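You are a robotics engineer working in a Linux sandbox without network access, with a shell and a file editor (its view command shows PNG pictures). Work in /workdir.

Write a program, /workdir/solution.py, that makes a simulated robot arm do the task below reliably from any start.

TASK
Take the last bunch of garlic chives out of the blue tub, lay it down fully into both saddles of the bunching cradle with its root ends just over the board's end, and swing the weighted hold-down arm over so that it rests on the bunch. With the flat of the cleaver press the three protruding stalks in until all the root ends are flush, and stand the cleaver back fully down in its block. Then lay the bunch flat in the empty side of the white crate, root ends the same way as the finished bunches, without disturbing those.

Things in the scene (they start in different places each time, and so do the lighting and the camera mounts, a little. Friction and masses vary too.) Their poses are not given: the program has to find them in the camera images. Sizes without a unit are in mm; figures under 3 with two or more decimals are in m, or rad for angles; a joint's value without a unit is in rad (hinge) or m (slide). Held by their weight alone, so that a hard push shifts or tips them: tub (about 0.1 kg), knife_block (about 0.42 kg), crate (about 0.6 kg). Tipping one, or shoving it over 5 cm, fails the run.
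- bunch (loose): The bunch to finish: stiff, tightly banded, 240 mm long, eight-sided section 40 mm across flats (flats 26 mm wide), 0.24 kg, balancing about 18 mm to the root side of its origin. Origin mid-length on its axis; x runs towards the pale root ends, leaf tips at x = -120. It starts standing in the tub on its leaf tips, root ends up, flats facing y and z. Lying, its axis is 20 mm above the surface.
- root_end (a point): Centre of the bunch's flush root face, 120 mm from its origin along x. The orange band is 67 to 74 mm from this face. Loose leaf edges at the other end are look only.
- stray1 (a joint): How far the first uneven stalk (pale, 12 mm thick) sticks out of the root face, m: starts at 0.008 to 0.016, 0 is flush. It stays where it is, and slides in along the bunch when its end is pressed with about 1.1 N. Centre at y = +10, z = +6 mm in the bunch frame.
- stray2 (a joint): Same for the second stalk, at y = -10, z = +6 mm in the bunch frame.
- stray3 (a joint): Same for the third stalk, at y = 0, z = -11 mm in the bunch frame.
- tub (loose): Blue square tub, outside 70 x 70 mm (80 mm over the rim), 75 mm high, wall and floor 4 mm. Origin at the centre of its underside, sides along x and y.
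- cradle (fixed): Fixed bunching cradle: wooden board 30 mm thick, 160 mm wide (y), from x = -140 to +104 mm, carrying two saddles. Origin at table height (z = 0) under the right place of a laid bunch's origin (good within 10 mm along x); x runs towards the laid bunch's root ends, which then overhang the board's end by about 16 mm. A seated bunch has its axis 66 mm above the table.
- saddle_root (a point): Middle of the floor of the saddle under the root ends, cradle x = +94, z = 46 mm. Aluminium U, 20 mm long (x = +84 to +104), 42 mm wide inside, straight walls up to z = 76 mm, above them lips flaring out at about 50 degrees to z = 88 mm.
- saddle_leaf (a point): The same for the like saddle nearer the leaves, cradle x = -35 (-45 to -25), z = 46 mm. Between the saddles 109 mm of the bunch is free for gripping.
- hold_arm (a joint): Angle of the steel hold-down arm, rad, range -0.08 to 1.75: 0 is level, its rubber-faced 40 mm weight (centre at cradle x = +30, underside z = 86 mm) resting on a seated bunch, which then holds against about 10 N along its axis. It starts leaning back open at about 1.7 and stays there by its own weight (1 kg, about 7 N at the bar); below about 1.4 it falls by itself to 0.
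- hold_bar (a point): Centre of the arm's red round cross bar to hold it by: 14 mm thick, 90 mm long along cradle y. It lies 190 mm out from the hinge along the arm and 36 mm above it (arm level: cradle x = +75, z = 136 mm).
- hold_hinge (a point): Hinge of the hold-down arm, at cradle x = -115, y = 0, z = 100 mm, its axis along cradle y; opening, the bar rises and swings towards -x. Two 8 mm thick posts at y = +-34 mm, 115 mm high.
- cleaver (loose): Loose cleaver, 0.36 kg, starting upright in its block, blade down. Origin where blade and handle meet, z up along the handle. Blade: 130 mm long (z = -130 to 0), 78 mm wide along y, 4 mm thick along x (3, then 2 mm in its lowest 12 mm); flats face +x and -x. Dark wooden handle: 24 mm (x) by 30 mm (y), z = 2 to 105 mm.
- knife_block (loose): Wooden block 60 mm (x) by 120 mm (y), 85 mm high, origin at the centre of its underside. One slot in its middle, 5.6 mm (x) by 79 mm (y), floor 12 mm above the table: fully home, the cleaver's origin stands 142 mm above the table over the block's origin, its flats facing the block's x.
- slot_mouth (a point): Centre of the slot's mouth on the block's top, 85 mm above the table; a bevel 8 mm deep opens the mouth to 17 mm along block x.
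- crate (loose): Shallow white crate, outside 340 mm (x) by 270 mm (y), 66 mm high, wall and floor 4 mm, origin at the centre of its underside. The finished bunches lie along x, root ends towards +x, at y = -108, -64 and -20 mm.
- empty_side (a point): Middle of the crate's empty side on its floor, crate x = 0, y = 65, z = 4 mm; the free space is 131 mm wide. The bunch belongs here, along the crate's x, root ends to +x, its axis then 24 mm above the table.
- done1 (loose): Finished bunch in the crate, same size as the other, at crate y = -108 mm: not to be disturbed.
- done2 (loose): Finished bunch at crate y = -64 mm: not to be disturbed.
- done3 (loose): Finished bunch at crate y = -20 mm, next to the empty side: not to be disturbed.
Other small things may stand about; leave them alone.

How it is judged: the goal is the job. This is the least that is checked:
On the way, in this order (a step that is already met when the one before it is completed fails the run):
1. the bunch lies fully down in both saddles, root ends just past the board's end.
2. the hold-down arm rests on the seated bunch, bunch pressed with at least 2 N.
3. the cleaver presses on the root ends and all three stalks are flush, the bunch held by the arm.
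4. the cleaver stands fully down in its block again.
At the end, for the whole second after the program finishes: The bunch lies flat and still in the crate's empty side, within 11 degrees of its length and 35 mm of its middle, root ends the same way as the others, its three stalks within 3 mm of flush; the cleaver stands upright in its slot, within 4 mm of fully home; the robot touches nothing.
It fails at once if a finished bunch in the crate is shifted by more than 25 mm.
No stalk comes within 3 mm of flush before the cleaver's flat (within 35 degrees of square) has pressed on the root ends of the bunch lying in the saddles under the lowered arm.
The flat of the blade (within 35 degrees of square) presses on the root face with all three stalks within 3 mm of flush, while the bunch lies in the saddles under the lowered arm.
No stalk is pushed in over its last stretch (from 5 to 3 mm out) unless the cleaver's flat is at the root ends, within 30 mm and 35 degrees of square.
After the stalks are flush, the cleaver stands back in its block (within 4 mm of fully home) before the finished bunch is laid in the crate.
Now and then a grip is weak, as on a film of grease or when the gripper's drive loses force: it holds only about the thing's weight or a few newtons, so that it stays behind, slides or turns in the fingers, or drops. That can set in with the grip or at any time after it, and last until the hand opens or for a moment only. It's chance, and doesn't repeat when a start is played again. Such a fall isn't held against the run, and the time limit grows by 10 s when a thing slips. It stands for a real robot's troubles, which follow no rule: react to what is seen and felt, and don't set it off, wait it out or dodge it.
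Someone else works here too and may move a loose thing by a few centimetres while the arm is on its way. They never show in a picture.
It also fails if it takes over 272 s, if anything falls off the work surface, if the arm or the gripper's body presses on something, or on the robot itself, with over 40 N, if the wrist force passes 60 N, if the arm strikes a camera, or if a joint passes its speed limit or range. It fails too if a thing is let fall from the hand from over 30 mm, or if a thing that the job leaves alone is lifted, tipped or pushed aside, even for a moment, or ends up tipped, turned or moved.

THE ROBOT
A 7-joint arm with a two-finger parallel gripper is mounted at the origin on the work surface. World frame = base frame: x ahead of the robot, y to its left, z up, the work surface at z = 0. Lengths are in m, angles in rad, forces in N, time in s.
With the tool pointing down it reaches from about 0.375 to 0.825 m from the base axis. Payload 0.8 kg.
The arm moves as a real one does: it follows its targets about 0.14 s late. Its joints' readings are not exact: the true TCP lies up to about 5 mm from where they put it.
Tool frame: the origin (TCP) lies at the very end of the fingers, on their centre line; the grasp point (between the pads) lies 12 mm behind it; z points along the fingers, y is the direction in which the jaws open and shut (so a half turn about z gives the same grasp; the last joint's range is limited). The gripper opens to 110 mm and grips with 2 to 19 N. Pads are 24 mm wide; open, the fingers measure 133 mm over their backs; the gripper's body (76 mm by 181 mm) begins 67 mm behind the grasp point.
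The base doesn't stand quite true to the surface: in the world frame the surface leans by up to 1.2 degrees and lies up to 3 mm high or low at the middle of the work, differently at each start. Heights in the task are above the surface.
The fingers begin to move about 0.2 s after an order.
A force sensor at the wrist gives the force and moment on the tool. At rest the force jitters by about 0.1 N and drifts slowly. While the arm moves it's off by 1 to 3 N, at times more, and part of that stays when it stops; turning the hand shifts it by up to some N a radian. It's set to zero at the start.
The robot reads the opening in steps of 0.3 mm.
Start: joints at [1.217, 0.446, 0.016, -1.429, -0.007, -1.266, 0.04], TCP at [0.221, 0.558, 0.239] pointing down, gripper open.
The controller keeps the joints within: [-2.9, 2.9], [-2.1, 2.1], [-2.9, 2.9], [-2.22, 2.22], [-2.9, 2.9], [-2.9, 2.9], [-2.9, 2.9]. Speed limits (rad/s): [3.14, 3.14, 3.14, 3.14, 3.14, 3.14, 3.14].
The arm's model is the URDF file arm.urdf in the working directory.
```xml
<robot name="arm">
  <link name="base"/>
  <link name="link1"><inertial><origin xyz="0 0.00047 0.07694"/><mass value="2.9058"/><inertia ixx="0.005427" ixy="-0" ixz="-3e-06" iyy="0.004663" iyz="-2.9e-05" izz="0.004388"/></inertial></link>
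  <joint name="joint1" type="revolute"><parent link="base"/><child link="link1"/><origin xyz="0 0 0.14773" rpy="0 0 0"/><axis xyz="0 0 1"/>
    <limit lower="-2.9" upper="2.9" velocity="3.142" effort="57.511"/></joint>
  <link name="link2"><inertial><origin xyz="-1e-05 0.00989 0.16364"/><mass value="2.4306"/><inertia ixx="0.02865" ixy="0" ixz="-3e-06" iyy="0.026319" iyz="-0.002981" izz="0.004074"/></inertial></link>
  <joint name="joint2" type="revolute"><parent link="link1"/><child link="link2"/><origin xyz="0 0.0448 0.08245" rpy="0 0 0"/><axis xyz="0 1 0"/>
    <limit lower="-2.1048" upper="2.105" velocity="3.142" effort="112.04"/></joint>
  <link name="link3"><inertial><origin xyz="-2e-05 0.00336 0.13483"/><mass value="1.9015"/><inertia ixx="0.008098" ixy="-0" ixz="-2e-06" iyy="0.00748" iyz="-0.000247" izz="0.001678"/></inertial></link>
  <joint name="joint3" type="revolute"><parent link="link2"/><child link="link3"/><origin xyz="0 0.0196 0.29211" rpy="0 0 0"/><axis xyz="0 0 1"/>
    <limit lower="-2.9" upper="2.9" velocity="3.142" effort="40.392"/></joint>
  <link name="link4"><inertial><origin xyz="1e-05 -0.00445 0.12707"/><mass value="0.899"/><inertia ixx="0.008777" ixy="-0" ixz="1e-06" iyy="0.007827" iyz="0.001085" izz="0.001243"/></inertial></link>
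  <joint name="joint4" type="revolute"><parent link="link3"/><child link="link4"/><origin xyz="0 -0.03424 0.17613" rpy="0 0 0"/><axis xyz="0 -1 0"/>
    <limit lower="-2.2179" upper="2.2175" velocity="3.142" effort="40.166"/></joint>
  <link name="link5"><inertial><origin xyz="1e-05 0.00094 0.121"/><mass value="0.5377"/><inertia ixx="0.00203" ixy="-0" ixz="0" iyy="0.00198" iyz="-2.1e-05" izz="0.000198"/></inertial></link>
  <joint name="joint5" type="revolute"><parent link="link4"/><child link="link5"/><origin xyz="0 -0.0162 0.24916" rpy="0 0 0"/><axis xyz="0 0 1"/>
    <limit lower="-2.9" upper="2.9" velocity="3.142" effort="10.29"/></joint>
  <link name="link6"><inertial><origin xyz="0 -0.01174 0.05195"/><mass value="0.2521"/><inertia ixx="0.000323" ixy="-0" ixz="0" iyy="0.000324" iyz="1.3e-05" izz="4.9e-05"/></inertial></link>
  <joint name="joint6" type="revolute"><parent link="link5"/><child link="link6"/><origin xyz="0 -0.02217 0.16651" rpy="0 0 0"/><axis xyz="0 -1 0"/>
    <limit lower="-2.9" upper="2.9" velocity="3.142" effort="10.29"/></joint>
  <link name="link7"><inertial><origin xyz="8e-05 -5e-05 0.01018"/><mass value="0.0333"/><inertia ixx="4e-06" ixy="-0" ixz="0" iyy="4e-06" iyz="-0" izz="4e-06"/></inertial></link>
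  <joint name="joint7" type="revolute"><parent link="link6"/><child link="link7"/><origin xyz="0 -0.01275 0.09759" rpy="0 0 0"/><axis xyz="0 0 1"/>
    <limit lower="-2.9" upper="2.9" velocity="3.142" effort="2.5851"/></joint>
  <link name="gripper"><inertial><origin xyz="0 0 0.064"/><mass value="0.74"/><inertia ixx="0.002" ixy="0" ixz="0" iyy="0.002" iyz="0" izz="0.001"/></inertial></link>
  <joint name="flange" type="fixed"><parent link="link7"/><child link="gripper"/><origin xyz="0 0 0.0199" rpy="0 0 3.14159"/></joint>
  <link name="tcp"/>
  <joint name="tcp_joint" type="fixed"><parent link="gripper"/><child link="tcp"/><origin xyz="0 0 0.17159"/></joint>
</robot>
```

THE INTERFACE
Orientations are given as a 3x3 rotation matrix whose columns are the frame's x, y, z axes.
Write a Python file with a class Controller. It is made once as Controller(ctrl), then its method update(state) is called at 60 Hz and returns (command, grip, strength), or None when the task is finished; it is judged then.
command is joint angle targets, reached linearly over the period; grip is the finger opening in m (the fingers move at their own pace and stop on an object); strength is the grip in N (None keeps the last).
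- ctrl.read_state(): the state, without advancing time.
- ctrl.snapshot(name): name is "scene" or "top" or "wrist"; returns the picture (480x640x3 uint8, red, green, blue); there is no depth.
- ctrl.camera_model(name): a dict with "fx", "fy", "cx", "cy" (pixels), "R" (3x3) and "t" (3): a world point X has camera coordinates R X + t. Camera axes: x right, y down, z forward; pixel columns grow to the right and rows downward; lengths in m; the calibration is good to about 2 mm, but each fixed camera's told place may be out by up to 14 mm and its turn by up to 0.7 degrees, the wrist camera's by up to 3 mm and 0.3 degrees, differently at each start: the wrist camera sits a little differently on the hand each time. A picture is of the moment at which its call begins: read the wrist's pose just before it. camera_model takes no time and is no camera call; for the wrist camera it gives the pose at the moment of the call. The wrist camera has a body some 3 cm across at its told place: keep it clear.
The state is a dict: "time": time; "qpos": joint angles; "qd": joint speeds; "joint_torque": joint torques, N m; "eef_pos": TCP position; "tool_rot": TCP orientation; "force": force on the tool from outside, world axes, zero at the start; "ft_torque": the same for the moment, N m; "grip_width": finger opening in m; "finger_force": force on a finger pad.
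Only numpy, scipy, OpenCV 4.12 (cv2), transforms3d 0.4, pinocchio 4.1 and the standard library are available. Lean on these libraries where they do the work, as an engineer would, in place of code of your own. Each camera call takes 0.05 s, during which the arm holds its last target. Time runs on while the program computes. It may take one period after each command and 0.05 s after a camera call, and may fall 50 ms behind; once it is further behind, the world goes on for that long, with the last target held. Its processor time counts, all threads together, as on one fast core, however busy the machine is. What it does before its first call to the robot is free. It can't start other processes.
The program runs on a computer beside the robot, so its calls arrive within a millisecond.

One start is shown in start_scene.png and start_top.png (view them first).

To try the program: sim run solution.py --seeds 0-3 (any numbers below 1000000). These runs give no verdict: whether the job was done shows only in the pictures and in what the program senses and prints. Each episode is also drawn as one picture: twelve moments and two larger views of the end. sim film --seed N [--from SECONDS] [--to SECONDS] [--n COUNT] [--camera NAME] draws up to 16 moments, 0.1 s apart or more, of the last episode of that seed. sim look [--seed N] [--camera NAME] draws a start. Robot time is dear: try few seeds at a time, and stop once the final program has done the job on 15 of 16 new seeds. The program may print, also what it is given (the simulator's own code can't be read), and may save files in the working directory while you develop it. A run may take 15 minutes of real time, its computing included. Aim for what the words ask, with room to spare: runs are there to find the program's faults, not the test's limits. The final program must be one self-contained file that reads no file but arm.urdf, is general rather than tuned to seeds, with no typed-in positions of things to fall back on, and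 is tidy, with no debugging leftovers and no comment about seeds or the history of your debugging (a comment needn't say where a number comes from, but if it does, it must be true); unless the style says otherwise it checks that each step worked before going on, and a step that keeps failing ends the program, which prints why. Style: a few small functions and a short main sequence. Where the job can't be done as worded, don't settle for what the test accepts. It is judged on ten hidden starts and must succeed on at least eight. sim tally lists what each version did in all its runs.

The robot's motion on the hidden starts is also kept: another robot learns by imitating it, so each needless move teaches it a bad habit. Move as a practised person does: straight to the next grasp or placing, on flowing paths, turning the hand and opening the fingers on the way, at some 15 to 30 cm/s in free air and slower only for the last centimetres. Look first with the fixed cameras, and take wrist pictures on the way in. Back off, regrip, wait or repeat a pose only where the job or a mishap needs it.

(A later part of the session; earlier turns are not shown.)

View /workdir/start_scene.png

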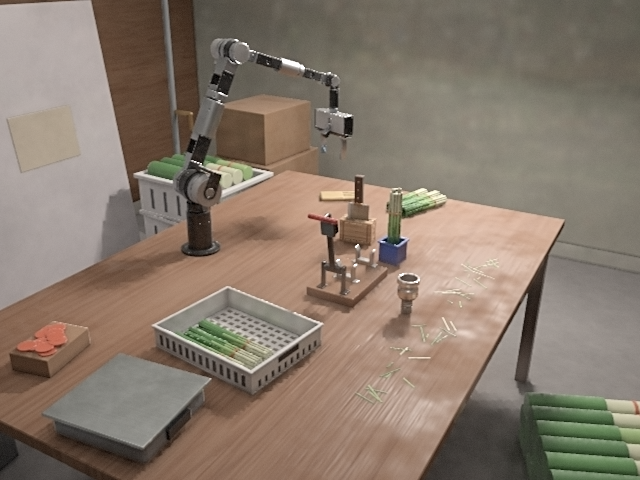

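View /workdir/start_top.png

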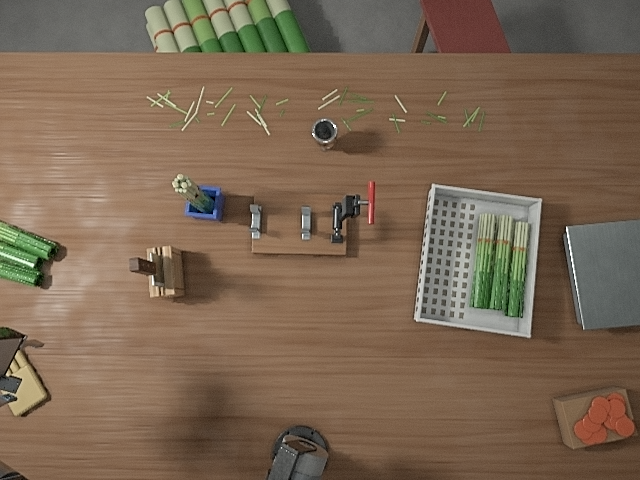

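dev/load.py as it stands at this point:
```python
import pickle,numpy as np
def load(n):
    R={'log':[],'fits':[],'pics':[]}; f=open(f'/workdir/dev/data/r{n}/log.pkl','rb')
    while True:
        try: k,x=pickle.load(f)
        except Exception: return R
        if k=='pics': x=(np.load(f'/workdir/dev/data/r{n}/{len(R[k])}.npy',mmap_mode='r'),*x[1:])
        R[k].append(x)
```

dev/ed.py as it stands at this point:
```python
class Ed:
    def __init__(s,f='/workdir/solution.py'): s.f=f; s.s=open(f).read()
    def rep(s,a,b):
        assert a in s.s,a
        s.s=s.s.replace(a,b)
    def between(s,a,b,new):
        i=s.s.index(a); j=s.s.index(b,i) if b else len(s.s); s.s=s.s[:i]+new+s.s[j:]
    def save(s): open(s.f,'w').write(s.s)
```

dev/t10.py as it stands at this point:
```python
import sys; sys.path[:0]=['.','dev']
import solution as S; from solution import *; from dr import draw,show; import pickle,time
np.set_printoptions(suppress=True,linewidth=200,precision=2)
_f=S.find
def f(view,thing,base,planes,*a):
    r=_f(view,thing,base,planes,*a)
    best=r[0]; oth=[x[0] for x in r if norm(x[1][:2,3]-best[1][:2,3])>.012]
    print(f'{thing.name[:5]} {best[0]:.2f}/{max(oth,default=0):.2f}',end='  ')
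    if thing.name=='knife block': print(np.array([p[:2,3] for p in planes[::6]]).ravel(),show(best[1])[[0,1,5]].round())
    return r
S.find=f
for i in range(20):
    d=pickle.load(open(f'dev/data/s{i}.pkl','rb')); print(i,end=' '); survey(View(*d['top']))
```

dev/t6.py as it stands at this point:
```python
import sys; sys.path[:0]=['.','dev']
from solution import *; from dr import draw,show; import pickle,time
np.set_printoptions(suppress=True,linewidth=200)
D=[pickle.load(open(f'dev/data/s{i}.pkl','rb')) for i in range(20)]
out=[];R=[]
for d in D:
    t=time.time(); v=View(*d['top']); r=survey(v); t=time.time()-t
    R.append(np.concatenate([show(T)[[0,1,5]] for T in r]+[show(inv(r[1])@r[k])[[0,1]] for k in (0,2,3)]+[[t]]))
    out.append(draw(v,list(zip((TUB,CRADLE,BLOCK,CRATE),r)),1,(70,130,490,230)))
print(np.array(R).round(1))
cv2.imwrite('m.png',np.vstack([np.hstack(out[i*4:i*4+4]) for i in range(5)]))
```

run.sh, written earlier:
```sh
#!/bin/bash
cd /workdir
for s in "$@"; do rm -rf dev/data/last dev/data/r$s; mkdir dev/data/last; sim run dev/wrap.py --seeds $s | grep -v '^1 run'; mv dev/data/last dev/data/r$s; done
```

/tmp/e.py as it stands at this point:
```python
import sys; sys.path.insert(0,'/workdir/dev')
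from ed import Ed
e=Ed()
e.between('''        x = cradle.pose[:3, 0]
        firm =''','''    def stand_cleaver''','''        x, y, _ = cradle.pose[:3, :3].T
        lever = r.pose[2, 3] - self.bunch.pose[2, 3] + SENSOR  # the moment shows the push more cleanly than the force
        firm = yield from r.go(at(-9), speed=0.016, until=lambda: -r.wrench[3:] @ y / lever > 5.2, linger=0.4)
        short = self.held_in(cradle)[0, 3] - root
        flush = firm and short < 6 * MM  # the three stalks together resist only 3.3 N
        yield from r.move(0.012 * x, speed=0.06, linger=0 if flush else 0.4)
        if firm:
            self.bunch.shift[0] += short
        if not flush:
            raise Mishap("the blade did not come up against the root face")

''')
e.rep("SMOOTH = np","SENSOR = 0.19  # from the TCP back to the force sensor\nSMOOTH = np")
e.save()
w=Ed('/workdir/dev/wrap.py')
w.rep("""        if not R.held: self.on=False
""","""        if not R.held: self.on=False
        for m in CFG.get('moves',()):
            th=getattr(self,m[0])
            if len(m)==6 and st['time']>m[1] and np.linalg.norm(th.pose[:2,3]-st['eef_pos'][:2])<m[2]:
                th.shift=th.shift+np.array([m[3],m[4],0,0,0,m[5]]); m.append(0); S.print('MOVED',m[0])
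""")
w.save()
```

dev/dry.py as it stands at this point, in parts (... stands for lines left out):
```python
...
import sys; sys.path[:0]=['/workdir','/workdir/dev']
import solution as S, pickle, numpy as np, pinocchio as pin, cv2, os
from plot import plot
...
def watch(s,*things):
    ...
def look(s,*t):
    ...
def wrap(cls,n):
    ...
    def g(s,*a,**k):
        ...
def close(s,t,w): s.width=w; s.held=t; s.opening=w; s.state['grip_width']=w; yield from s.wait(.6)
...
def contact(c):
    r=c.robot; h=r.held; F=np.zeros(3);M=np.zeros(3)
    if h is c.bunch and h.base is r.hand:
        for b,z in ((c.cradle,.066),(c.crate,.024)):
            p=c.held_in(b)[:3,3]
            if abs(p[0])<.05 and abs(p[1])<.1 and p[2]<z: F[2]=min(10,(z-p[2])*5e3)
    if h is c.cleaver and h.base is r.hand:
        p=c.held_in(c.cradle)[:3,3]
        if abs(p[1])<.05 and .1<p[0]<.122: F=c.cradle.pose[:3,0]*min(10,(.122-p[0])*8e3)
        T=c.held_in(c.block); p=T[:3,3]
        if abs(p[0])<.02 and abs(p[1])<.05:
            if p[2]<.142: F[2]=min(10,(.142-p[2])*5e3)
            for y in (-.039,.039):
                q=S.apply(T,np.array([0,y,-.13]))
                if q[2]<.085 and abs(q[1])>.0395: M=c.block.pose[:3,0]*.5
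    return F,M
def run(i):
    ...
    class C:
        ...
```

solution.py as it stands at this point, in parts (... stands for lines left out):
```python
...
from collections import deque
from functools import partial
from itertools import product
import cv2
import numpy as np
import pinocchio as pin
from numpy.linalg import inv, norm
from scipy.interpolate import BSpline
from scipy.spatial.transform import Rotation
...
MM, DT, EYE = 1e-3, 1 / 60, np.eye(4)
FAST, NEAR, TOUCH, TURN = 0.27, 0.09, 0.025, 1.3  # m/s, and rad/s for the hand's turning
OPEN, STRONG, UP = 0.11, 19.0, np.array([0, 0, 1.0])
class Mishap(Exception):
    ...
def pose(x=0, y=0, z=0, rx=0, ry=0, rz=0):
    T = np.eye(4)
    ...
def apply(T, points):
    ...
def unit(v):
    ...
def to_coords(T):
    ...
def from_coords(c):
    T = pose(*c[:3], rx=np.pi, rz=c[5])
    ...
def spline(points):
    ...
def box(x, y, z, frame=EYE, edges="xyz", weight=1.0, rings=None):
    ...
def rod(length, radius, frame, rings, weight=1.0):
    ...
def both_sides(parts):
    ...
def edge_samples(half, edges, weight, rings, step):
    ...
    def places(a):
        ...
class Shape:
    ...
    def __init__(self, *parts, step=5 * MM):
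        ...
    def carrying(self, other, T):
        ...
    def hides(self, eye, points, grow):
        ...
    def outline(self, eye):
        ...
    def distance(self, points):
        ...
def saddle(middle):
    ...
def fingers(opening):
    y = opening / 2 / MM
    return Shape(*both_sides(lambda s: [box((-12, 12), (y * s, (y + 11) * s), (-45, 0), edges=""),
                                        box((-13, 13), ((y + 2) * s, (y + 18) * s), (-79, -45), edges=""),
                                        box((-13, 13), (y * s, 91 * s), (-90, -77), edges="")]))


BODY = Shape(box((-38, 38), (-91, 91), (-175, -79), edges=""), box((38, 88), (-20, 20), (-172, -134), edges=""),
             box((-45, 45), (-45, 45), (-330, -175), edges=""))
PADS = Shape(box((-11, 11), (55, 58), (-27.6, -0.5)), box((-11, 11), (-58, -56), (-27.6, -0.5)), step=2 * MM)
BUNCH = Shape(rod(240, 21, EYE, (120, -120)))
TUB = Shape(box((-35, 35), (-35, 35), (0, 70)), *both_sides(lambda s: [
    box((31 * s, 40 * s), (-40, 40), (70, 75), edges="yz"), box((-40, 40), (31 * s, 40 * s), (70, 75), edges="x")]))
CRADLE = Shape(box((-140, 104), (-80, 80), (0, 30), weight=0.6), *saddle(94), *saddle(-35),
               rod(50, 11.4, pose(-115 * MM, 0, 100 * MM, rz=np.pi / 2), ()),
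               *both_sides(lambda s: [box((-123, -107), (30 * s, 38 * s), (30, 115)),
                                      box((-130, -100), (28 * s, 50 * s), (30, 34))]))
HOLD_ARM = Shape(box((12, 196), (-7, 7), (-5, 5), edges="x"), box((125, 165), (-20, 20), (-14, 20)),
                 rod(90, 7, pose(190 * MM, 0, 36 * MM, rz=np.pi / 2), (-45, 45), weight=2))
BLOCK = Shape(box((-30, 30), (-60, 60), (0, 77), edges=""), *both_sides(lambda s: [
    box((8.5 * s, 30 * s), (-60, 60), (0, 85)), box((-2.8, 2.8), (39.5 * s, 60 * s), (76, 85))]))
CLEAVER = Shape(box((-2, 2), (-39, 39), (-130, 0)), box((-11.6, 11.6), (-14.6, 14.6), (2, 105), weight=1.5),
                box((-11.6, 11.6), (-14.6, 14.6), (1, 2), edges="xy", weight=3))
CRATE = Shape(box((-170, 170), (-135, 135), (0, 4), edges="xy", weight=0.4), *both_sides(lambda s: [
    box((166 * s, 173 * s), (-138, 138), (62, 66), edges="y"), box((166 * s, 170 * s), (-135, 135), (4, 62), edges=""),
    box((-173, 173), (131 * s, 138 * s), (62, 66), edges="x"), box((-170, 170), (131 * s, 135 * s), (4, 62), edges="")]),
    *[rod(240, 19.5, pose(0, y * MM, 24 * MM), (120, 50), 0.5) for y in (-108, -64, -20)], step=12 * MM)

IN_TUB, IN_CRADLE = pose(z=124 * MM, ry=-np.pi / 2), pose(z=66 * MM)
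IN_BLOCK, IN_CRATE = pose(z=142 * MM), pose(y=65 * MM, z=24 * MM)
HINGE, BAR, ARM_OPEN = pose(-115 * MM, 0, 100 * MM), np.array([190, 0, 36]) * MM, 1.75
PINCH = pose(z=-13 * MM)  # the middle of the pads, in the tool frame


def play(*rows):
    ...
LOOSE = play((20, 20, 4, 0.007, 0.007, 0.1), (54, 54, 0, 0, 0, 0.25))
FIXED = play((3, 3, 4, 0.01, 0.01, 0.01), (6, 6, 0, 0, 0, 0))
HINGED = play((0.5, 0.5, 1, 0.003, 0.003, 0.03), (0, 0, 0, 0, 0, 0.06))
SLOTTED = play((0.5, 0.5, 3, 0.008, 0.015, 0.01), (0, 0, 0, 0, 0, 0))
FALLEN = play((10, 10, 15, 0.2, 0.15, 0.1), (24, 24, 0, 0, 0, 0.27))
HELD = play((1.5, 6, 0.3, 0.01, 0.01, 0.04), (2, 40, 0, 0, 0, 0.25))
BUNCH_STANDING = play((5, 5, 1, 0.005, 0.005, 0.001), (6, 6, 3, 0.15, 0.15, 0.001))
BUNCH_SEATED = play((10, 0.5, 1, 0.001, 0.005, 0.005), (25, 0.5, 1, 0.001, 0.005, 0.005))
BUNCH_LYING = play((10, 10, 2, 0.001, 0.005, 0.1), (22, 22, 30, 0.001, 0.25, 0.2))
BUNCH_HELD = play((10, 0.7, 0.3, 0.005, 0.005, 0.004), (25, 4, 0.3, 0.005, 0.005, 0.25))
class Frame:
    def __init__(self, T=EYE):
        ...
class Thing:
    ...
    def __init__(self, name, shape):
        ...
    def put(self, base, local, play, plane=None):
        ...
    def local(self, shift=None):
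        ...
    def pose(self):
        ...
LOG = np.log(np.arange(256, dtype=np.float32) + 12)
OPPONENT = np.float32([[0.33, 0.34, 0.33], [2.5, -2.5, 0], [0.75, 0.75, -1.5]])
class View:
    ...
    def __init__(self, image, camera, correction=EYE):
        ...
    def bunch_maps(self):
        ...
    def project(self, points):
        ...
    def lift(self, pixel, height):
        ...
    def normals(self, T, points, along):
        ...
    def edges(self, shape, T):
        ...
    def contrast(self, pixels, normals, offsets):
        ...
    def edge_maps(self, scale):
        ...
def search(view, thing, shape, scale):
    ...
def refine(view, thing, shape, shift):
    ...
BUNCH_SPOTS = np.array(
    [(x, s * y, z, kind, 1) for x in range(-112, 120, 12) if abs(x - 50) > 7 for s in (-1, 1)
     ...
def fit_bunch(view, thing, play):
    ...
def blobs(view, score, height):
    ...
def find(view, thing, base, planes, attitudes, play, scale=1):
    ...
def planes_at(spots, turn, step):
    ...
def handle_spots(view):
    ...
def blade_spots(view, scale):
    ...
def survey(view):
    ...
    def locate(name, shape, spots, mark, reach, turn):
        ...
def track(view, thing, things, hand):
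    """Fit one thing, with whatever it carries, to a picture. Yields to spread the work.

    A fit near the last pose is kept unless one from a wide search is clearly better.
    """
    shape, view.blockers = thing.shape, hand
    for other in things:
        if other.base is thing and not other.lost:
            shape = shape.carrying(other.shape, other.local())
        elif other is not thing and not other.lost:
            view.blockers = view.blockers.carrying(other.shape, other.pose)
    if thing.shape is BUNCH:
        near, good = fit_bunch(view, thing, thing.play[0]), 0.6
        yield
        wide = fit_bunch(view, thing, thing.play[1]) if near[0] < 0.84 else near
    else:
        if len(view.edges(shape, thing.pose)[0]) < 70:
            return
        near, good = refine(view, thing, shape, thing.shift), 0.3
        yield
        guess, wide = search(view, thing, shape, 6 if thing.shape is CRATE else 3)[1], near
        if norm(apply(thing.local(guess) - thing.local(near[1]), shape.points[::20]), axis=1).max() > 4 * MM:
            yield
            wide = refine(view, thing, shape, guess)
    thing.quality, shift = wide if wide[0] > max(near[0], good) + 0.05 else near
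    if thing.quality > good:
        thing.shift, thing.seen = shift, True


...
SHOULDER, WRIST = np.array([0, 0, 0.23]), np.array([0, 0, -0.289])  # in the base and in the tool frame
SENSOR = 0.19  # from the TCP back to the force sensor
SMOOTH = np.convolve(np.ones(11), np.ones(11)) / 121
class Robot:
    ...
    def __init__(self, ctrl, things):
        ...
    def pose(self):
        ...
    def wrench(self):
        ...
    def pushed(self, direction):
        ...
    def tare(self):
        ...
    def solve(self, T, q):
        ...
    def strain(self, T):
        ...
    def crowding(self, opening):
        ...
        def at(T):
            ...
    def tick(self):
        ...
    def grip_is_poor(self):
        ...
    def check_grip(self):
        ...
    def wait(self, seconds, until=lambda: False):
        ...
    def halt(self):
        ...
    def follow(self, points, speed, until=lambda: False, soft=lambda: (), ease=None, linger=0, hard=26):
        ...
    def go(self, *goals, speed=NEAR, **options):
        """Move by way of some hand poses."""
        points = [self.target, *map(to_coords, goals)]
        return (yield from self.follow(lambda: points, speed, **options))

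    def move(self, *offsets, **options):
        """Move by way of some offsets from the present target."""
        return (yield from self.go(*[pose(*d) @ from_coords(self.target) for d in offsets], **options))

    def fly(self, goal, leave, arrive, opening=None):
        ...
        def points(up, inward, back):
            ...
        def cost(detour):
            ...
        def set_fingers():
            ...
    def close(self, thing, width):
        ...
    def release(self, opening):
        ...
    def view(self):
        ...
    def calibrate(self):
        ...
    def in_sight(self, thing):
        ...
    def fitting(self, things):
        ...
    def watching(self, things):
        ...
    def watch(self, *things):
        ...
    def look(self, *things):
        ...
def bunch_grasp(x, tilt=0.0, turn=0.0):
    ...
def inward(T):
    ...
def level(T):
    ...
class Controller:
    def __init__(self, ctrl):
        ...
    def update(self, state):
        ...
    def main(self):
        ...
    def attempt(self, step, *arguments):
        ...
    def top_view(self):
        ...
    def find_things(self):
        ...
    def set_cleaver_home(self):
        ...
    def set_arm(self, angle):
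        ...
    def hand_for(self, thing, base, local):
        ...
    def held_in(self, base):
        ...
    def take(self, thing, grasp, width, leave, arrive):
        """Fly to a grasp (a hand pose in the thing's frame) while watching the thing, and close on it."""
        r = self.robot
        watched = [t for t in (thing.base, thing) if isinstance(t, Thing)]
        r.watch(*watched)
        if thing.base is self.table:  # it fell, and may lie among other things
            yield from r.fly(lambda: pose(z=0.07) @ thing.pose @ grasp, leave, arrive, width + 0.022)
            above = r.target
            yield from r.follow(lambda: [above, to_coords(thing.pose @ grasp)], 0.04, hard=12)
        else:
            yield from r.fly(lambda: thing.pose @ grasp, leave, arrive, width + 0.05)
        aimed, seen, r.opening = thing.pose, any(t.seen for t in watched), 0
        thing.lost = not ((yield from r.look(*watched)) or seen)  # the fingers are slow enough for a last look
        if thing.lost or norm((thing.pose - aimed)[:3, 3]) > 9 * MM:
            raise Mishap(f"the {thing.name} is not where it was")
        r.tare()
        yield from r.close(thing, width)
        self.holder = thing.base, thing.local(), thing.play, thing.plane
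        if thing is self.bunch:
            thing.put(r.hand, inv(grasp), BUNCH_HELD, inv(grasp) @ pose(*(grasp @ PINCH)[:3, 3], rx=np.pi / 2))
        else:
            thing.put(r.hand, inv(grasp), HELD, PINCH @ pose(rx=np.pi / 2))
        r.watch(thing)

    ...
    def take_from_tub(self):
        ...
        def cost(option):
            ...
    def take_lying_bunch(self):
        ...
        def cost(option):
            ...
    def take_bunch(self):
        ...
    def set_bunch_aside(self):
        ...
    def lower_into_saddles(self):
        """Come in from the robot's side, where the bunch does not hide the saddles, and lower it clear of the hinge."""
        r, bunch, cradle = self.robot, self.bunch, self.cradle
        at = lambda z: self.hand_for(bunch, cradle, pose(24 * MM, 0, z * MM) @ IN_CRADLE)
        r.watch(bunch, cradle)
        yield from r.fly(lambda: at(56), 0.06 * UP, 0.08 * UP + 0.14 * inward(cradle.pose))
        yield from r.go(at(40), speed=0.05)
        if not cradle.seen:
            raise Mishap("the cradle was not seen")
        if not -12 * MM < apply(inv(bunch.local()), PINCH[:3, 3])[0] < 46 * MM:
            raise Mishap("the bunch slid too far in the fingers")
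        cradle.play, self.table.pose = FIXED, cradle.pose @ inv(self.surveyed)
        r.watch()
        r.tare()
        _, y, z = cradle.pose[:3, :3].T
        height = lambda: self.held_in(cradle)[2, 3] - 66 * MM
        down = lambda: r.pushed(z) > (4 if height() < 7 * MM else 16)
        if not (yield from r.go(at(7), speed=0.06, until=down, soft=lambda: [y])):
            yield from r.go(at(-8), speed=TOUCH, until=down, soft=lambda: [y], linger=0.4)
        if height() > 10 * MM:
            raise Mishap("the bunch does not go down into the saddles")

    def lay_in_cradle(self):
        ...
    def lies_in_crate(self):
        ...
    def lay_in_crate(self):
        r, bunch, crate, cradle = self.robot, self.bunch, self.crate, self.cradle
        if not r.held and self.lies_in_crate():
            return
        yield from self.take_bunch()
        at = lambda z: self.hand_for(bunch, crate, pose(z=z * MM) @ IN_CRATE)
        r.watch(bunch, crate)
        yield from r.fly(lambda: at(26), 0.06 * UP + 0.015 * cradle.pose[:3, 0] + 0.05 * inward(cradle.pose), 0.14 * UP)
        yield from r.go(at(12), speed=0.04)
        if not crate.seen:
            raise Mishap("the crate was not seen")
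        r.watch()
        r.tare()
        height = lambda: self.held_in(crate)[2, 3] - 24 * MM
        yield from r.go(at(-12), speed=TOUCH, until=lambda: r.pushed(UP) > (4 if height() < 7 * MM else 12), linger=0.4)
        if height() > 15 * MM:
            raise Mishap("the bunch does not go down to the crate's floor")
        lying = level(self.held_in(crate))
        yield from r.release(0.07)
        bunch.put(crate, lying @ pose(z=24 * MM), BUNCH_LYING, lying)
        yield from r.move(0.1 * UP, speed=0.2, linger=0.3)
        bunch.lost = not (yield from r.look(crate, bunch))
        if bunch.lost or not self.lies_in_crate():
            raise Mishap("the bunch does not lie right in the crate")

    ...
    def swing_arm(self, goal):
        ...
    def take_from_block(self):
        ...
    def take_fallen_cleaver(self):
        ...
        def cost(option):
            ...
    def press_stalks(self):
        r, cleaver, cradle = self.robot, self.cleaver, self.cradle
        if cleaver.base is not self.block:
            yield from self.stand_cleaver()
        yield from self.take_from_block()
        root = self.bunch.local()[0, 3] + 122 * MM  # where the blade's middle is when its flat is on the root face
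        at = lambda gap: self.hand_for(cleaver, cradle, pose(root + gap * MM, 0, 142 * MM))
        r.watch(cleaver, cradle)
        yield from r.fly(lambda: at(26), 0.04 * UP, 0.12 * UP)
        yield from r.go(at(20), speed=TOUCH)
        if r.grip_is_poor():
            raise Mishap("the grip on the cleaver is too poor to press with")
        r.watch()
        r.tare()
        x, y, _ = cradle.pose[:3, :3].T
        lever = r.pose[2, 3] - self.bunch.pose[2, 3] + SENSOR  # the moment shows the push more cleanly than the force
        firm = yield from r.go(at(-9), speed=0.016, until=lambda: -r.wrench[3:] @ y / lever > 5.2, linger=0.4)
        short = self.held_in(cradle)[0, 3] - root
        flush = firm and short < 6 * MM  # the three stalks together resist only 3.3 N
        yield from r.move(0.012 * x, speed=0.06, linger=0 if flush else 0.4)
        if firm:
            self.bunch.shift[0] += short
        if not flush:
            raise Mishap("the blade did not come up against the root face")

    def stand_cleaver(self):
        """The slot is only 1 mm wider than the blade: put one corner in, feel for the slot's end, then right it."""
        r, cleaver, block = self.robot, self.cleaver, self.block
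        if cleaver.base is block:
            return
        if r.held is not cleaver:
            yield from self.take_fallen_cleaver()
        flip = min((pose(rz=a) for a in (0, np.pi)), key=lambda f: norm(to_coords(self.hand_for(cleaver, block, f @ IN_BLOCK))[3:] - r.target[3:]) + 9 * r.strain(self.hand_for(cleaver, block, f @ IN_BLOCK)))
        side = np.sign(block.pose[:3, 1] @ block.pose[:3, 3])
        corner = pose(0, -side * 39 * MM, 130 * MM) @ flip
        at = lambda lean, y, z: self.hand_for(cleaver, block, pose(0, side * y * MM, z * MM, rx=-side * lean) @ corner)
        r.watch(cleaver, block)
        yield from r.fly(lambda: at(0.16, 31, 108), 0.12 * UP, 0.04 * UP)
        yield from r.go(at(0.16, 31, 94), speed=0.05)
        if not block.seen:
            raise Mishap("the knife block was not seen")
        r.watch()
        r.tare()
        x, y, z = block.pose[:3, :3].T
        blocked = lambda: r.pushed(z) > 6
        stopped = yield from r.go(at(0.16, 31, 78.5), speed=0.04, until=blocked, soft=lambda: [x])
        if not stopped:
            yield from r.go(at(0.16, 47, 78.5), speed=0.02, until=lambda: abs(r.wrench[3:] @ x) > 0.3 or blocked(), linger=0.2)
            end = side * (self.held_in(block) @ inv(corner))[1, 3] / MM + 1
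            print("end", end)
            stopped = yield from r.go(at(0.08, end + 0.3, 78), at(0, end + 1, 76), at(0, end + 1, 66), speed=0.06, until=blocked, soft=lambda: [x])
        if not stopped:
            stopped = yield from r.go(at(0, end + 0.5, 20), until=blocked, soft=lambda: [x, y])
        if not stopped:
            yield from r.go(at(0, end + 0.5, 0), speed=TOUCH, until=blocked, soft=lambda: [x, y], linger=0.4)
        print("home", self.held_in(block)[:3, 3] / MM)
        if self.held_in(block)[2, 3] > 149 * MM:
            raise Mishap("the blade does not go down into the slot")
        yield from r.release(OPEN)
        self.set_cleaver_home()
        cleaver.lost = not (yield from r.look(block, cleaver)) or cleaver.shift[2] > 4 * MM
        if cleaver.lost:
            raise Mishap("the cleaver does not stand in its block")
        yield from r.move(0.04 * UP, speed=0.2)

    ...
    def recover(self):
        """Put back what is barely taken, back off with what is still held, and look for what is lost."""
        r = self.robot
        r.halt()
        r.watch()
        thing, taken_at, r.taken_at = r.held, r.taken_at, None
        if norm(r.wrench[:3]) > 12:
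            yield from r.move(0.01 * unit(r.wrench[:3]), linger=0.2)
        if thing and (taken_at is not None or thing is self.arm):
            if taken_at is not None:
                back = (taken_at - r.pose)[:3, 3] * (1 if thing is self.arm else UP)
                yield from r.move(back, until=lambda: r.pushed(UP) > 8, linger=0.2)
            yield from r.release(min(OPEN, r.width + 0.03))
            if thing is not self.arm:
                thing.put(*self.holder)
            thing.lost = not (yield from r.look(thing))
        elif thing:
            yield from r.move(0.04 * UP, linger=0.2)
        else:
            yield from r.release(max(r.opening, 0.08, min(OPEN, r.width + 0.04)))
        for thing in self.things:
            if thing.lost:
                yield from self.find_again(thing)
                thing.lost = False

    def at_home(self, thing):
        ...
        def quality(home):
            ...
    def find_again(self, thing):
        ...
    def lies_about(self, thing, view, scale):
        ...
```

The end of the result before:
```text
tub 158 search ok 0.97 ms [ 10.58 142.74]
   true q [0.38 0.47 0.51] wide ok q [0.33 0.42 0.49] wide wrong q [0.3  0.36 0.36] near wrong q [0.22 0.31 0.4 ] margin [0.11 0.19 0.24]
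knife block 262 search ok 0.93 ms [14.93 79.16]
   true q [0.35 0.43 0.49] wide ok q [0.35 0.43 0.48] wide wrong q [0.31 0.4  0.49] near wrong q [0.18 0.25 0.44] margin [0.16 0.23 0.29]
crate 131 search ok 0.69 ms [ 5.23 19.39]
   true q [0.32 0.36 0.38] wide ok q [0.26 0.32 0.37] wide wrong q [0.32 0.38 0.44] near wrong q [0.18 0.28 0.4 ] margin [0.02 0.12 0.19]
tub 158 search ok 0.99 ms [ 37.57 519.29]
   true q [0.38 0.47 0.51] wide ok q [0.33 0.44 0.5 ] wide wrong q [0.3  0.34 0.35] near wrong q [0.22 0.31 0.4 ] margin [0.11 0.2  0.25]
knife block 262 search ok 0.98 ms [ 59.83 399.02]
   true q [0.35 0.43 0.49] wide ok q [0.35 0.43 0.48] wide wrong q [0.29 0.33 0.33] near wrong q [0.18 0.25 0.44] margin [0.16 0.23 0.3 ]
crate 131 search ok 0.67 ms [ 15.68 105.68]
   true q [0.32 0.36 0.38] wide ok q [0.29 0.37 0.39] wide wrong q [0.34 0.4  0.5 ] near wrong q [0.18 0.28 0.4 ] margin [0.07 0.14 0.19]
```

```bash
cd /workdir && python3 dev/an.py 2 pics 39.3 44
```

View /workdir/m2.png

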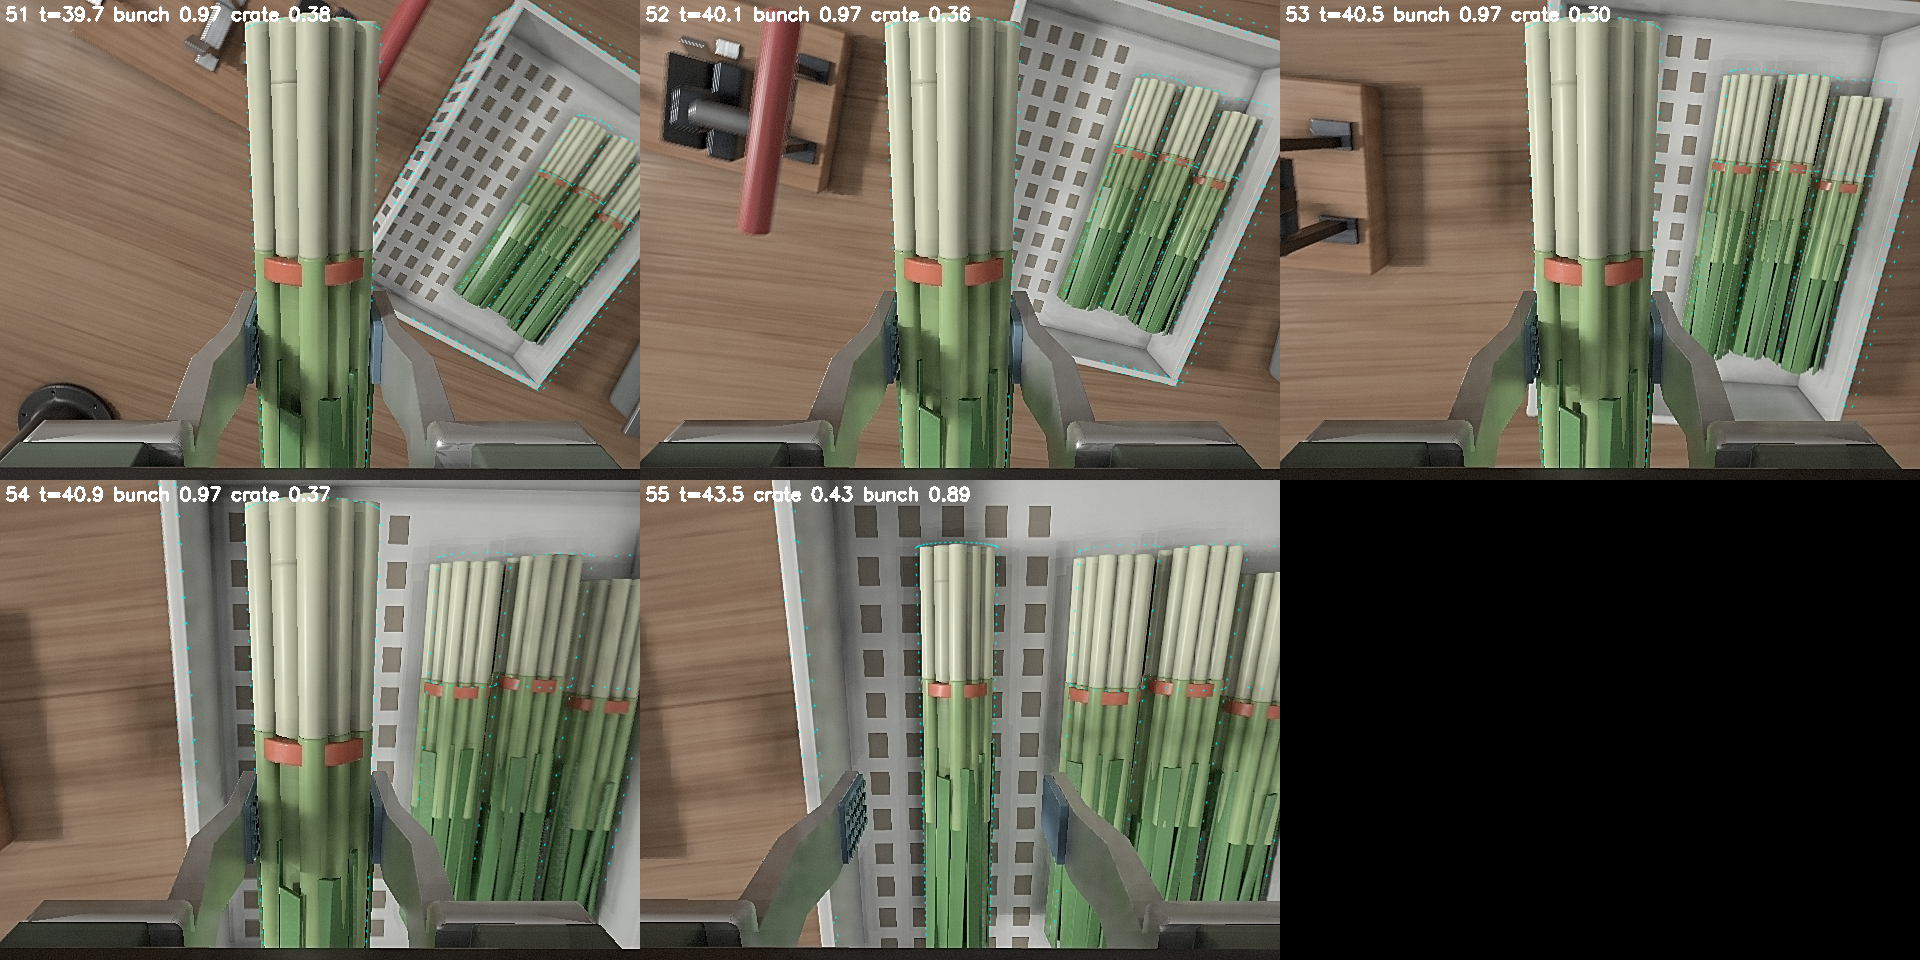

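```bash
cd /workdir && cat > dev/t20.py <<'EOF'
import sys; sys.path[:0]=['.','dev']
import solution as S; from solution import *; from load import load; import time
np.set_printoptions(suppress=True,linewidth=220,precision=2)
def crate(wi,wo,wf,wr,step,rings=(120,50)):
    return Shape(box((-170, 170), (-135, 135), (0, 4), edges="xy" if wf else "", weight=wf), *both_sides(lambda s: [
    box((166 * s, 173 * s), (-138, 138), (62, 66), edges="y" if wi else "",weight=wi), box((166 * s, 170 * s), (-135, 135), (4, 62), edges=""),
    box((-173, 173), (131 * s, 138 * s), (62, 66), edges="x" if wi else "",weight=wi), box((-170, 170), (131 * s, 135 * s), (4, 62), edges=""),
    box((172.9 * s, 173 * s), (-138, 138), (65, 66), edges="y",weight=wo), box((-173, 173), (137.9 * s, 138 * s), (65, 66), edges="x",weight=wo)]),
    *[rod(240, 19.5, pose(0, y * MM, 24 * MM), rings, wr) for y in (-108, -64, -20)], step=step * MM)
C=[]
for s in (1,2,3,5,8,9,10):
    R=load(s); fs=[f for f in R['fits'] if f['name']=='crate' and f['q']>0 and f['t']>30]; C.append([])
    good=[f['pose'] for f in fs if f['q']>.3]
    for f in fs:
        im,cam,ar,t=R['pics'][f['pic']]; v=View(im,cam,*ar); v.blockers=Shape(); v.blockers.into,v.blockers.half=f['blockers']; C[-1].append((v,good[-1]))
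def test(shape,scale):
    rng=np.random.default_rng(0); E=[];Q=[];N=[];T=[]
    for c in C:
        P=[]
        for v,T0 in c:
            for k in range(4):
                a=rng.uniform(0,6.28); r=rng.uniform(.015,.04); th=Thing('x',shape)
                th.put(Frame(),T0@pose(r*np.cos(a),r*np.sin(a),rz=rng.uniform(-.12,.12)),LOOSE)
                if len(v.edges(shape,th.pose)[0])<70: continue
                t0=time.time(); g=search(v,th,shape,scale)[1]; T.append(time.time()-t0); w=refine(v,th,shape,g); L=inv(T0)@th.local(w[1])@IN_CRATE
                P.append(np.r_[L[:2,3]*1000,L[1,0]*57.3]); Q.append(w[0]); N.append(refine(v,th,shape,th.shift)[0])
        E+=list(abs(P-np.median(P,0)))
    E=np.array(E); print(len(E),'err50',np.percentile(E,50,0),'err90',np.percentile(E,90,0),'max',E.max(0),'q',np.percentile(Q,[5,25,50]),'near',np.percentile(N,[50,90]),round(max(T)*1000))
test(CRATE,6)
for a in [(.3,1,.4,.5,12),(0,1,.3,.5,12),(0,1,0,.5,12),(0,1,0,.5,8),(0,1,0,.3,8,(50,)),(0,1,0,1,8,(50,))]:
    for sc in (6,4): print(a,sc,end=' '); test(crate(*a),sc)
EOF
python3 dev/t20.py
```

```text
154 err50 [4.05 1.26 0.49] err90 [31.34 11.39  3.03] max [64.51 95.28 21.01] q [0.22 0.3  0.34] near [0.19 0.27] 19
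(0.3, 1, 0.4, 0.5, 12) 6 155 err50 [3.61 0.72 0.3 ] err90 [31.39  8.61  3.06] max [69.36 93.68 20.4 ] q [0.25 0.33 0.43] near [0.19 0.3 ] 26
(0.3, 1, 0.4, 0.5, 12) 4 155 err50 [3.09 0.6  0.21] err90 [29.64 10.03  1.76] max [62.64 86.49 21.34] q [0.29 0.39 0.44] near [0.19 0.3 ] 139
(0, 1, 0.3, 0.5, 12) 6 152 err50 [3.41 0.75 0.35] err90 [16.11  7.62  3.46] max [68.9  88.36 20.22] q [0.25 0.34 0.44] near [0.21 0.32] 16
(0, 1, 0.3, 0.5, 12) 4 152 err50 [3.1  0.73 0.2 ] err90 [21.59  8.11  1.74] max [66.9  93.34 21.09] q [0.31 0.41 0.45] near [0.21 0.32] 86
(0, 1, 0, 0.5, 12) 6 134 err50 [3.27 0.67 0.3 ] err90 [7.75 8.08 3.14] max [56.04 88.12 19.05] q [0.29 0.37 0.44] near [0.2  0.32] 15
(0, 1, 0, 0.5, 12) 4 134 err50 [2.9  0.56 0.17] err90 [7.34 9.19 1.51] max [66.9  92.12  4.64] q [0.35 0.43 0.47] near [0.2  0.32] 86
(0, 1, 0, 0.5, 8) 6 150 err50 [3.1  0.64 0.37] err90 [12.76 10.15  3.33] max [73.02 95.86 14.76] q [0.27 0.37 0.45] near [0.2  0.33] 20
(0, 1, 0, 0.5, 8) 4 150 err50 [2.58 0.7  0.25] err90 [15.68 29.76  1.46] max [66.93 92.07  4.52] q [0.32 0.43 0.47] near [0.2  0.33] 100
(0, 1, 0, 0.3, 8, (50,)) 6 150 err50 [4.58 0.72 0.26] err90 [33.44 26.    2.22] max [72.1  55.09 14.75] q [0.27 0.41 0.51] near [0.2  0.38] 20
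(0, 1, 0, 0.3, 8, (50,)) 4 150 err50 [3.89 0.61 0.32] err90 [38.05 26.28  1.53] max [76.86 87.51 13.61] q [0.33 0.45 0.53] near [0.2  0.38] 79
(0, 1, 0, 1, 8, (50,)) 6 150 err50 [2.8  1.03 0.35] err90 [11.36 24.15  2.04] max [49.71 53.36 11.06] q [0.32 0.39 0.46] near [0.23 0.34] 19
(0, 1, 0, 1, 8, (50,)) 4 150 err50 [2.62 0.62 0.27] err90 [7.49 9.24 1.68] max [46.53 86.29  4.32] q [0.33 0.41 0.47] near [0.23 0.34] 84
```

```bash
cd /workdir && cat > /tmp/e.py <<'EOF'
import sys; sys.path.insert(0,'/workdir/dev')
from ed import Ed
e=Ed()
e.between("CRATE = Shape(","IN_TUB, IN_CRADLE",'''CRATE = Shape(*both_sides(lambda s: [
    box((166 * s, 170 * s), (-135, 135), (0, 66), edges=""), box((172.9 * s, 173 * s), (-138, 138), (65, 66), edges="y"),
    box((-170, 170), (131 * s, 135 * s), (0, 66), edges=""), box((-173, 173), (137.9 * s, 138 * s), (65, 66), edges="x")]),
    *[rod(240, 19.5, pose(0, y * MM, 24 * MM), (120, 50), 0.5) for y in (-108, -64, -20)], step=10 * MM)

''')
e.rep("6 if thing.shape is CRATE else 3","5 if thing.shape is CRATE else 3")
e.rep("near, good = fit_bunch(view, thing, thing.play[0]), 0.6","near, good, margin = fit_bunch(view, thing, thing.play[0]), 0.6, 0.05")
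e.rep("near, good = refine(view, thing, shape, thing.shift), 0.3","near, good, margin = refine(view, thing, shape, thing.shift), 0.3, 0.1")
e.rep("wide if wide[0] > max(near[0], good) + 0.05 else near","wide if wide[0] > max(near[0] + margin, good + 0.05) else near")
e.rep('''        """Move by way of some hand poses."""
        points = [self.target, *map(to_coords, goals)]
        return (yield from self.follow(lambda: points, speed, **options))
''','''        """Move by way of some hand poses."""
        points = [self.target, *map(to_coords, goals)]
        return (yield from self.follow(lambda: points, speed, **options))

    def home_in(self, goal, speed, **options):
        """Move straight to goal(), which the pictures may still correct."""
        start = self.target
        yield from self.follow(lambda: [start, to_coords(goal())], speed, **options)
''')
e.rep('''            above = r.target
            yield from r.follow(lambda: [above, to_coords(thing.pose @ grasp)], 0.04, hard=12)
''','''            yield from r.home_in(lambda: thing.pose @ grasp, 0.04, hard=12)
''')
e.rep("r.go(at(40), speed=0.05)","r.home_in(lambda: at(40), 0.05)")
e.rep("r.go(at(12), speed=0.04)","r.home_in(lambda: at(12), 0.05)")
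e.rep("r.go(at(20), speed=TOUCH)","r.home_in(lambda: at(20), TOUCH)")
e.rep("r.go(at(0.16, 31, 94), speed=0.05)","r.home_in(lambda: at(0.16, 31, 94), 0.05)")
e.save()
EOF
python3 /tmp/e.py; python3 dev/t10.py | cut -c1-70 | grep tub; python3 dev/t6.py | cut -c62-85; sed -i 's/if abs(p\[1\])<.05 and .1<p\[0\]<.122: F=c.cradle.pose\[:3,0\]\*min(10,(.122-p\[0\])\*8e3)/if abs(p[1])<.05 and .1<p[0]<.122: M=-.3*c.cradle.pose[:3,1]*min(10,(.122-p[0])*8e3)/' dev/dry.py;  python3 dev/dry.py $(seq 0 19)
```

```text
0 tub 0.55/0.00  cradl 0.50/0.35  crate 0.53/0.33  knife 0.52/0.00  [0
1 tub 0.50/0.00  cradl 0.51/0.27  crate 0.63/0.27  knife 0.54/0.00  [0
2 tub 0.55/0.00  cradl 0.50/0.31  crate 0.51/0.30  knife 0.55/0.36  [0
3 tub 0.56/0.43  cradl 0.51/0.31  crate 0.50/0.30  knife 0.30/0.28  [0
4 tub 0.52/0.00  cradl 0.50/0.31  crate 0.56/0.31  knife 0.51/0.00  [0
5 tub 0.56/0.00  cradl 0.52/0.38  crate 0.63/0.30  knife 0.53/0.36  [0
6 tub 0.42/0.00  cradl 0.50/0.28  crate 0.52/0.27  knife 0.50/0.00  [0
7 tub 0.54/0.00  cradl 0.48/0.37  crate 0.58/0.28  knife 0.53/0.37  [0
8 tub 0.58/0.00  cradl 0.54/0.42  crate 0.58/0.31  knife 0.52/0.00  [0
9 tub 0.55/0.00  cradl 0.53/0.30  crate 0.56/0.28  knife 0.60/0.33  [0
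10 tub 0.50/0.00  cradl 0.48/0.38  crate 0.58/0.27  knife 0.30/0.24  [
11 tub 0.50/0.00  cradl 0.52/0.30  crate 0.58/0.34  knife 0.49/0.00  [
12 tub 0.53/0.00  cradl 0.52/0.32  crate 0.56/0.29  knife 0.51/0.00  [
13 tub 0.51/0.00  cradl 0.50/0.36  crate 0.58/0.30  knife 0.47/0.32  [
14 tub 0.53/0.00  cradl 0.53/0.45  crate 0.54/0.33  knife 0.53/0.00  [
15 tub 0.52/0.00  cradl 0.46/0.27  crate 0.60/0.25  knife 0.48/0.00  [
16 tub 0.55/0.00  cradl 0.54/0.34  crate 0.58/0.32  knife 0.57/0.00  [
17 tub 0.41/0.00  cradl 0.46/0.30  crate 0.59/0.25  knife 0.48/0.31  [
18 tub 0.52/0.00  cradl 0.50/0.27  crate 0.61/0.30  knife 0.51/0.00  [
19 tub 0.48/0.00  cradl 0.48/0.29  crate 0.61/0.30  knife 0.49/0.33  [
2.   488.  -405.3    2.8
3.5  493.6 -405.1   -5.5
7.4  526.  -430.5   -6.8
8.1  494.1 -443.2   -8.3
6.2  476.9 -424.7   -2.9
7.4  505.9 -439.3    5.8
3.7  492.9 -458.1   -5.5
2.   491.7 -432.4    2.4
8.9  470.9 -446.3    2. 
2.4  527.6 -415.3    7.3
2.4  476.3 -435.9   -3. 
5.9  480.8 -443.3    6.7
6.5  514.1 -412.5   -2.2
5.4  531.4 -445.9    8.2
5.6  460.  -438.2   -5.6
2.1  506.9 -428.3   -4.2
7.8  472.5 -433.5    2.7
5.6  492.2 -419.5   -2.5
4.4  469.9 -424.     1.6
7.5  504.3 -413.3   -2. 
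0 zmax=0.39 T=39.3 qd=1.77 lim=0.32 min|q6|=0.82  | tub8 cra14 hol20 | cra19 hol10 | cle23 hol10 | kni0 bun26 | cra19 bun4 | cle22 hol10 | hol10 | cra0 hol16
1 zmax=0.39 T=41.1 qd=1.65 lim=0.34 min|q6|=0.84 hol26 | tub8 cra13 hol19 | cra24 hol10 | cle23 hol9 | kni0 bun26 | cra20 bun5 | cle19 hol10 | hol10 | cra0 hol16
2 zmax=0.39 T=41.7 qd=1.65 lim=0.38 min|q6|=0.87  | tub8 cra14 hol19 | cra24 hol10 | cle22 hol9 | kni0 bun26 | cra20 bun5 | cle19 hol10 | hol10 | cra0 hol16
3 zmax=0.31 T=40.1 qd=1.65 lim=0.31 min|q6|=0.83  | tub8 cra14 hol20 | cra19 hol10 | cle23 hol10 | kni0 bun26 | cra20 bun5 | cle19 hol10 | hol10 | cra0 hol16
4 zmax=0.31 T=39.1 qd=1.65 lim=0.32 min|q6|=0.83  | tub8 cra14 hol20 | cra19 hol10 | cle23 hol10 | kni0 bun26 | cra19 bun4 | cle19 hol10 | hol10 | cra0 hol15
5 zmax=0.28 T=39.4 qd=2.12 lim=0.20 min|q6|=0.86  | tub8 cra14 hol20 | cra19 hol10 | cle23 hol10 | kni0 bun26 | cra19 bun4 | cle25 hol10 | hol10 | cra0 hol15
6 zmax=0.30 T=41.3 qd=1.67 lim=0.32 min|q6|=0.87  | tub9 cra13 hol19 | cra24 hol10 | cle23 hol9 | kni0 bun27 | cra21 bun6 | cle19 hol10 | hol10 | cra0 hol16
7 zmax=0.30 T=40.6 qd=1.65 lim=0.31 min|q6|=0.85  | tub9 cra13 hol19 | cra24 hol10 | cle23 hol9 | kni0 bun26 | cra19 bun4 | cle25 hol10 | hol10 | cra0 hol15
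8 zmax=0.28 T=39.9 qd=2.20 lim=0.15 min|q6|=0.83  | tub8 cra14 hol20 | cra19 hol10 | cle23 hol10 | kni0 bun26 | cra19 bun4 | cle22 hol10 | hol10 | cra0 hol16
9 zmax=0.39 T=41.3 qd=1.78 lim=0.33 min|q6|=0.87  | tub8 cra13 hol19 | cra24 hol10 | cle23 hol9 | kni0 bun26 | cra20 bun5 | cle25 hol10 | hol10 | cra0 hol16
10 zmax=0.34 T=39.5 qd=1.68 lim=0.34 min|q6|=0.84 bun30 cle18 | tub8 cra14 cle21 hol20 | cra19 hol10 | cle23 hol10 | kni0 bun26 | cra19 bun4 | cle22 hol10 | hol10 | cra0 hol16
11 zmax=0.31 T=39.6 qd=1.57 lim=0.40 min|q6|=0.82 cle21 | tub9 cra14 hol19 | cra19 hol10 | cle24 hol10 | kni0 bun26 | cra20 bun5 | cle19 hol10 | hol10 | cra0 hol16
12 zmax=0.30 T=42.0 qd=1.68 lim=0.37 min|q6|=0.85  | tub9 cra13 hol19 | cra24 hol10 | cle23 hol9 | tub24 kni0 bun26 | cra20 bun5 | cle19 hol10 | hol10 | cra0 hol15
13 zmax=0.34 T=39.4 qd=1.79 lim=0.38 min|q6|=0.90  | tub8 cra14 hol19 | cra19 hol10 | cle21 hol10 | kni0 bun26 | cra20 bun5 | cle25 hol10 | hol10 | cra0 hol15
14 zmax=0.39 T=41.4 qd=1.63 lim=0.36 min|q6|=0.83  | tub8 cra13 hol19 | cra24 hol10 | cle22 hol9 | kni0 bun26 | cra20 bun5 | cle22 hol10 | hol10 | cra0 hol16
15 zmax=0.34 T=39.9 qd=1.67 lim=0.42 min|q6|=0.87 bun30 cle23 | tub8 cra14 hol19 | cra19 hol10 | cle22 hol10 | kni0 bun26 | cra19 bun4 | cle25 hol10 | hol10 | cra0 hol15
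16 zmax=0.39 T=41.5 qd=1.71 lim=0.29 min|q6|=0.82  | tub8 cra13 hol19 | cra24 hol10 | cle23 hol9 | kni0 bun26 | cra19 bun4 | cle25 hol10 | hol10 | cra0 hol16
17 zmax=0.33 T=41.1 qd=1.67 lim=0.32 min|q6|=0.84 bun29 | tub9 cra13 hol19 | cra24 hol10 | cle22 hol9 | kni0 bun26 | cra19 bun4 | cle22 hol10 | hol10 | cra0 hol16
18 zmax=0.39 T=41.7 qd=1.62 lim=0.40 min|q6|=0.81 hol21 | tub9 cra13 hol19 | cra24 hol10 | cle22 hol9 | kni0 bun26 | cra21 bun6 | cle25 hol10 | hol10 | cra0 hol15
19 zmax=0.29 T=41.2 qd=1.64 lim=0.33 min|q6|=0.85  | tub9 cra13 hol19 | cra24 hol10 | cle22 hol9 | kni0 bun26 | cra19 bun4 | cle19 hol10 | hol10 | cra0 hol15
```

```bash
cd /workdir && cat > /tmp/e.py <<'EOF'
import sys; sys.path.insert(0,'/workdir/dev')
from ed import Ed
e=Ed()
e.rep("[0] < 46 * MM:","[0] < 36 * MM:")
e.rep('''        elif thing:
            yield from r.move(0.04 * UP, linger=0.2)''','''        elif thing:
            yield from r.move(0.08 * UP)''')
e.rep("not (yield from r.look(block, cleaver)) or cleaver.shift[2] > 4 * MM","not (yield from r.look(block, cleaver))")
e.save()
EOF
python3 /tmp/e.py; echo '{"faults":[[1,0.75,0.09,0,1]],"stop":32}' > dev/cfg.json; dev/run.sh 11; echo '{"faults":[[1,1.0,99,2,0],[3,1.2,99,2,0]]}' > dev/cfg.json; dev/run.sh 12
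```

```text
seed 11: ran (33.32 s, 0.8 s of it while the program computed)
  peaks (forces smoothed over 0.04 s; joint_speed as a share of its limit): {'wrist_N': 21.3, 'joint_speed': 0.55}
  printed:
    [4.9] FAULT 1 0
    [7.2] lay_in_cradle: the bunch slid too far in the fingers
seed 11 drawn, picture: /workdir/pics/film_45_11.png
seed 12: stopped at 8.50 s: the arm or the gripper's body pressed on something with over 40 N (arm wrist2 on hold_arm c0) (8.5 s, 0.81 s of it while the program computed)
  peaks (forces smoothed over 0.04 s; joint_speed as a share of its limit): {'wrist_N': 4.05, 'joint_speed': 0.71}
  printed:
    [5.9] FAULT 1 2
seed 12 drawn, picture: /workdir/pics/film_46_12.png
```

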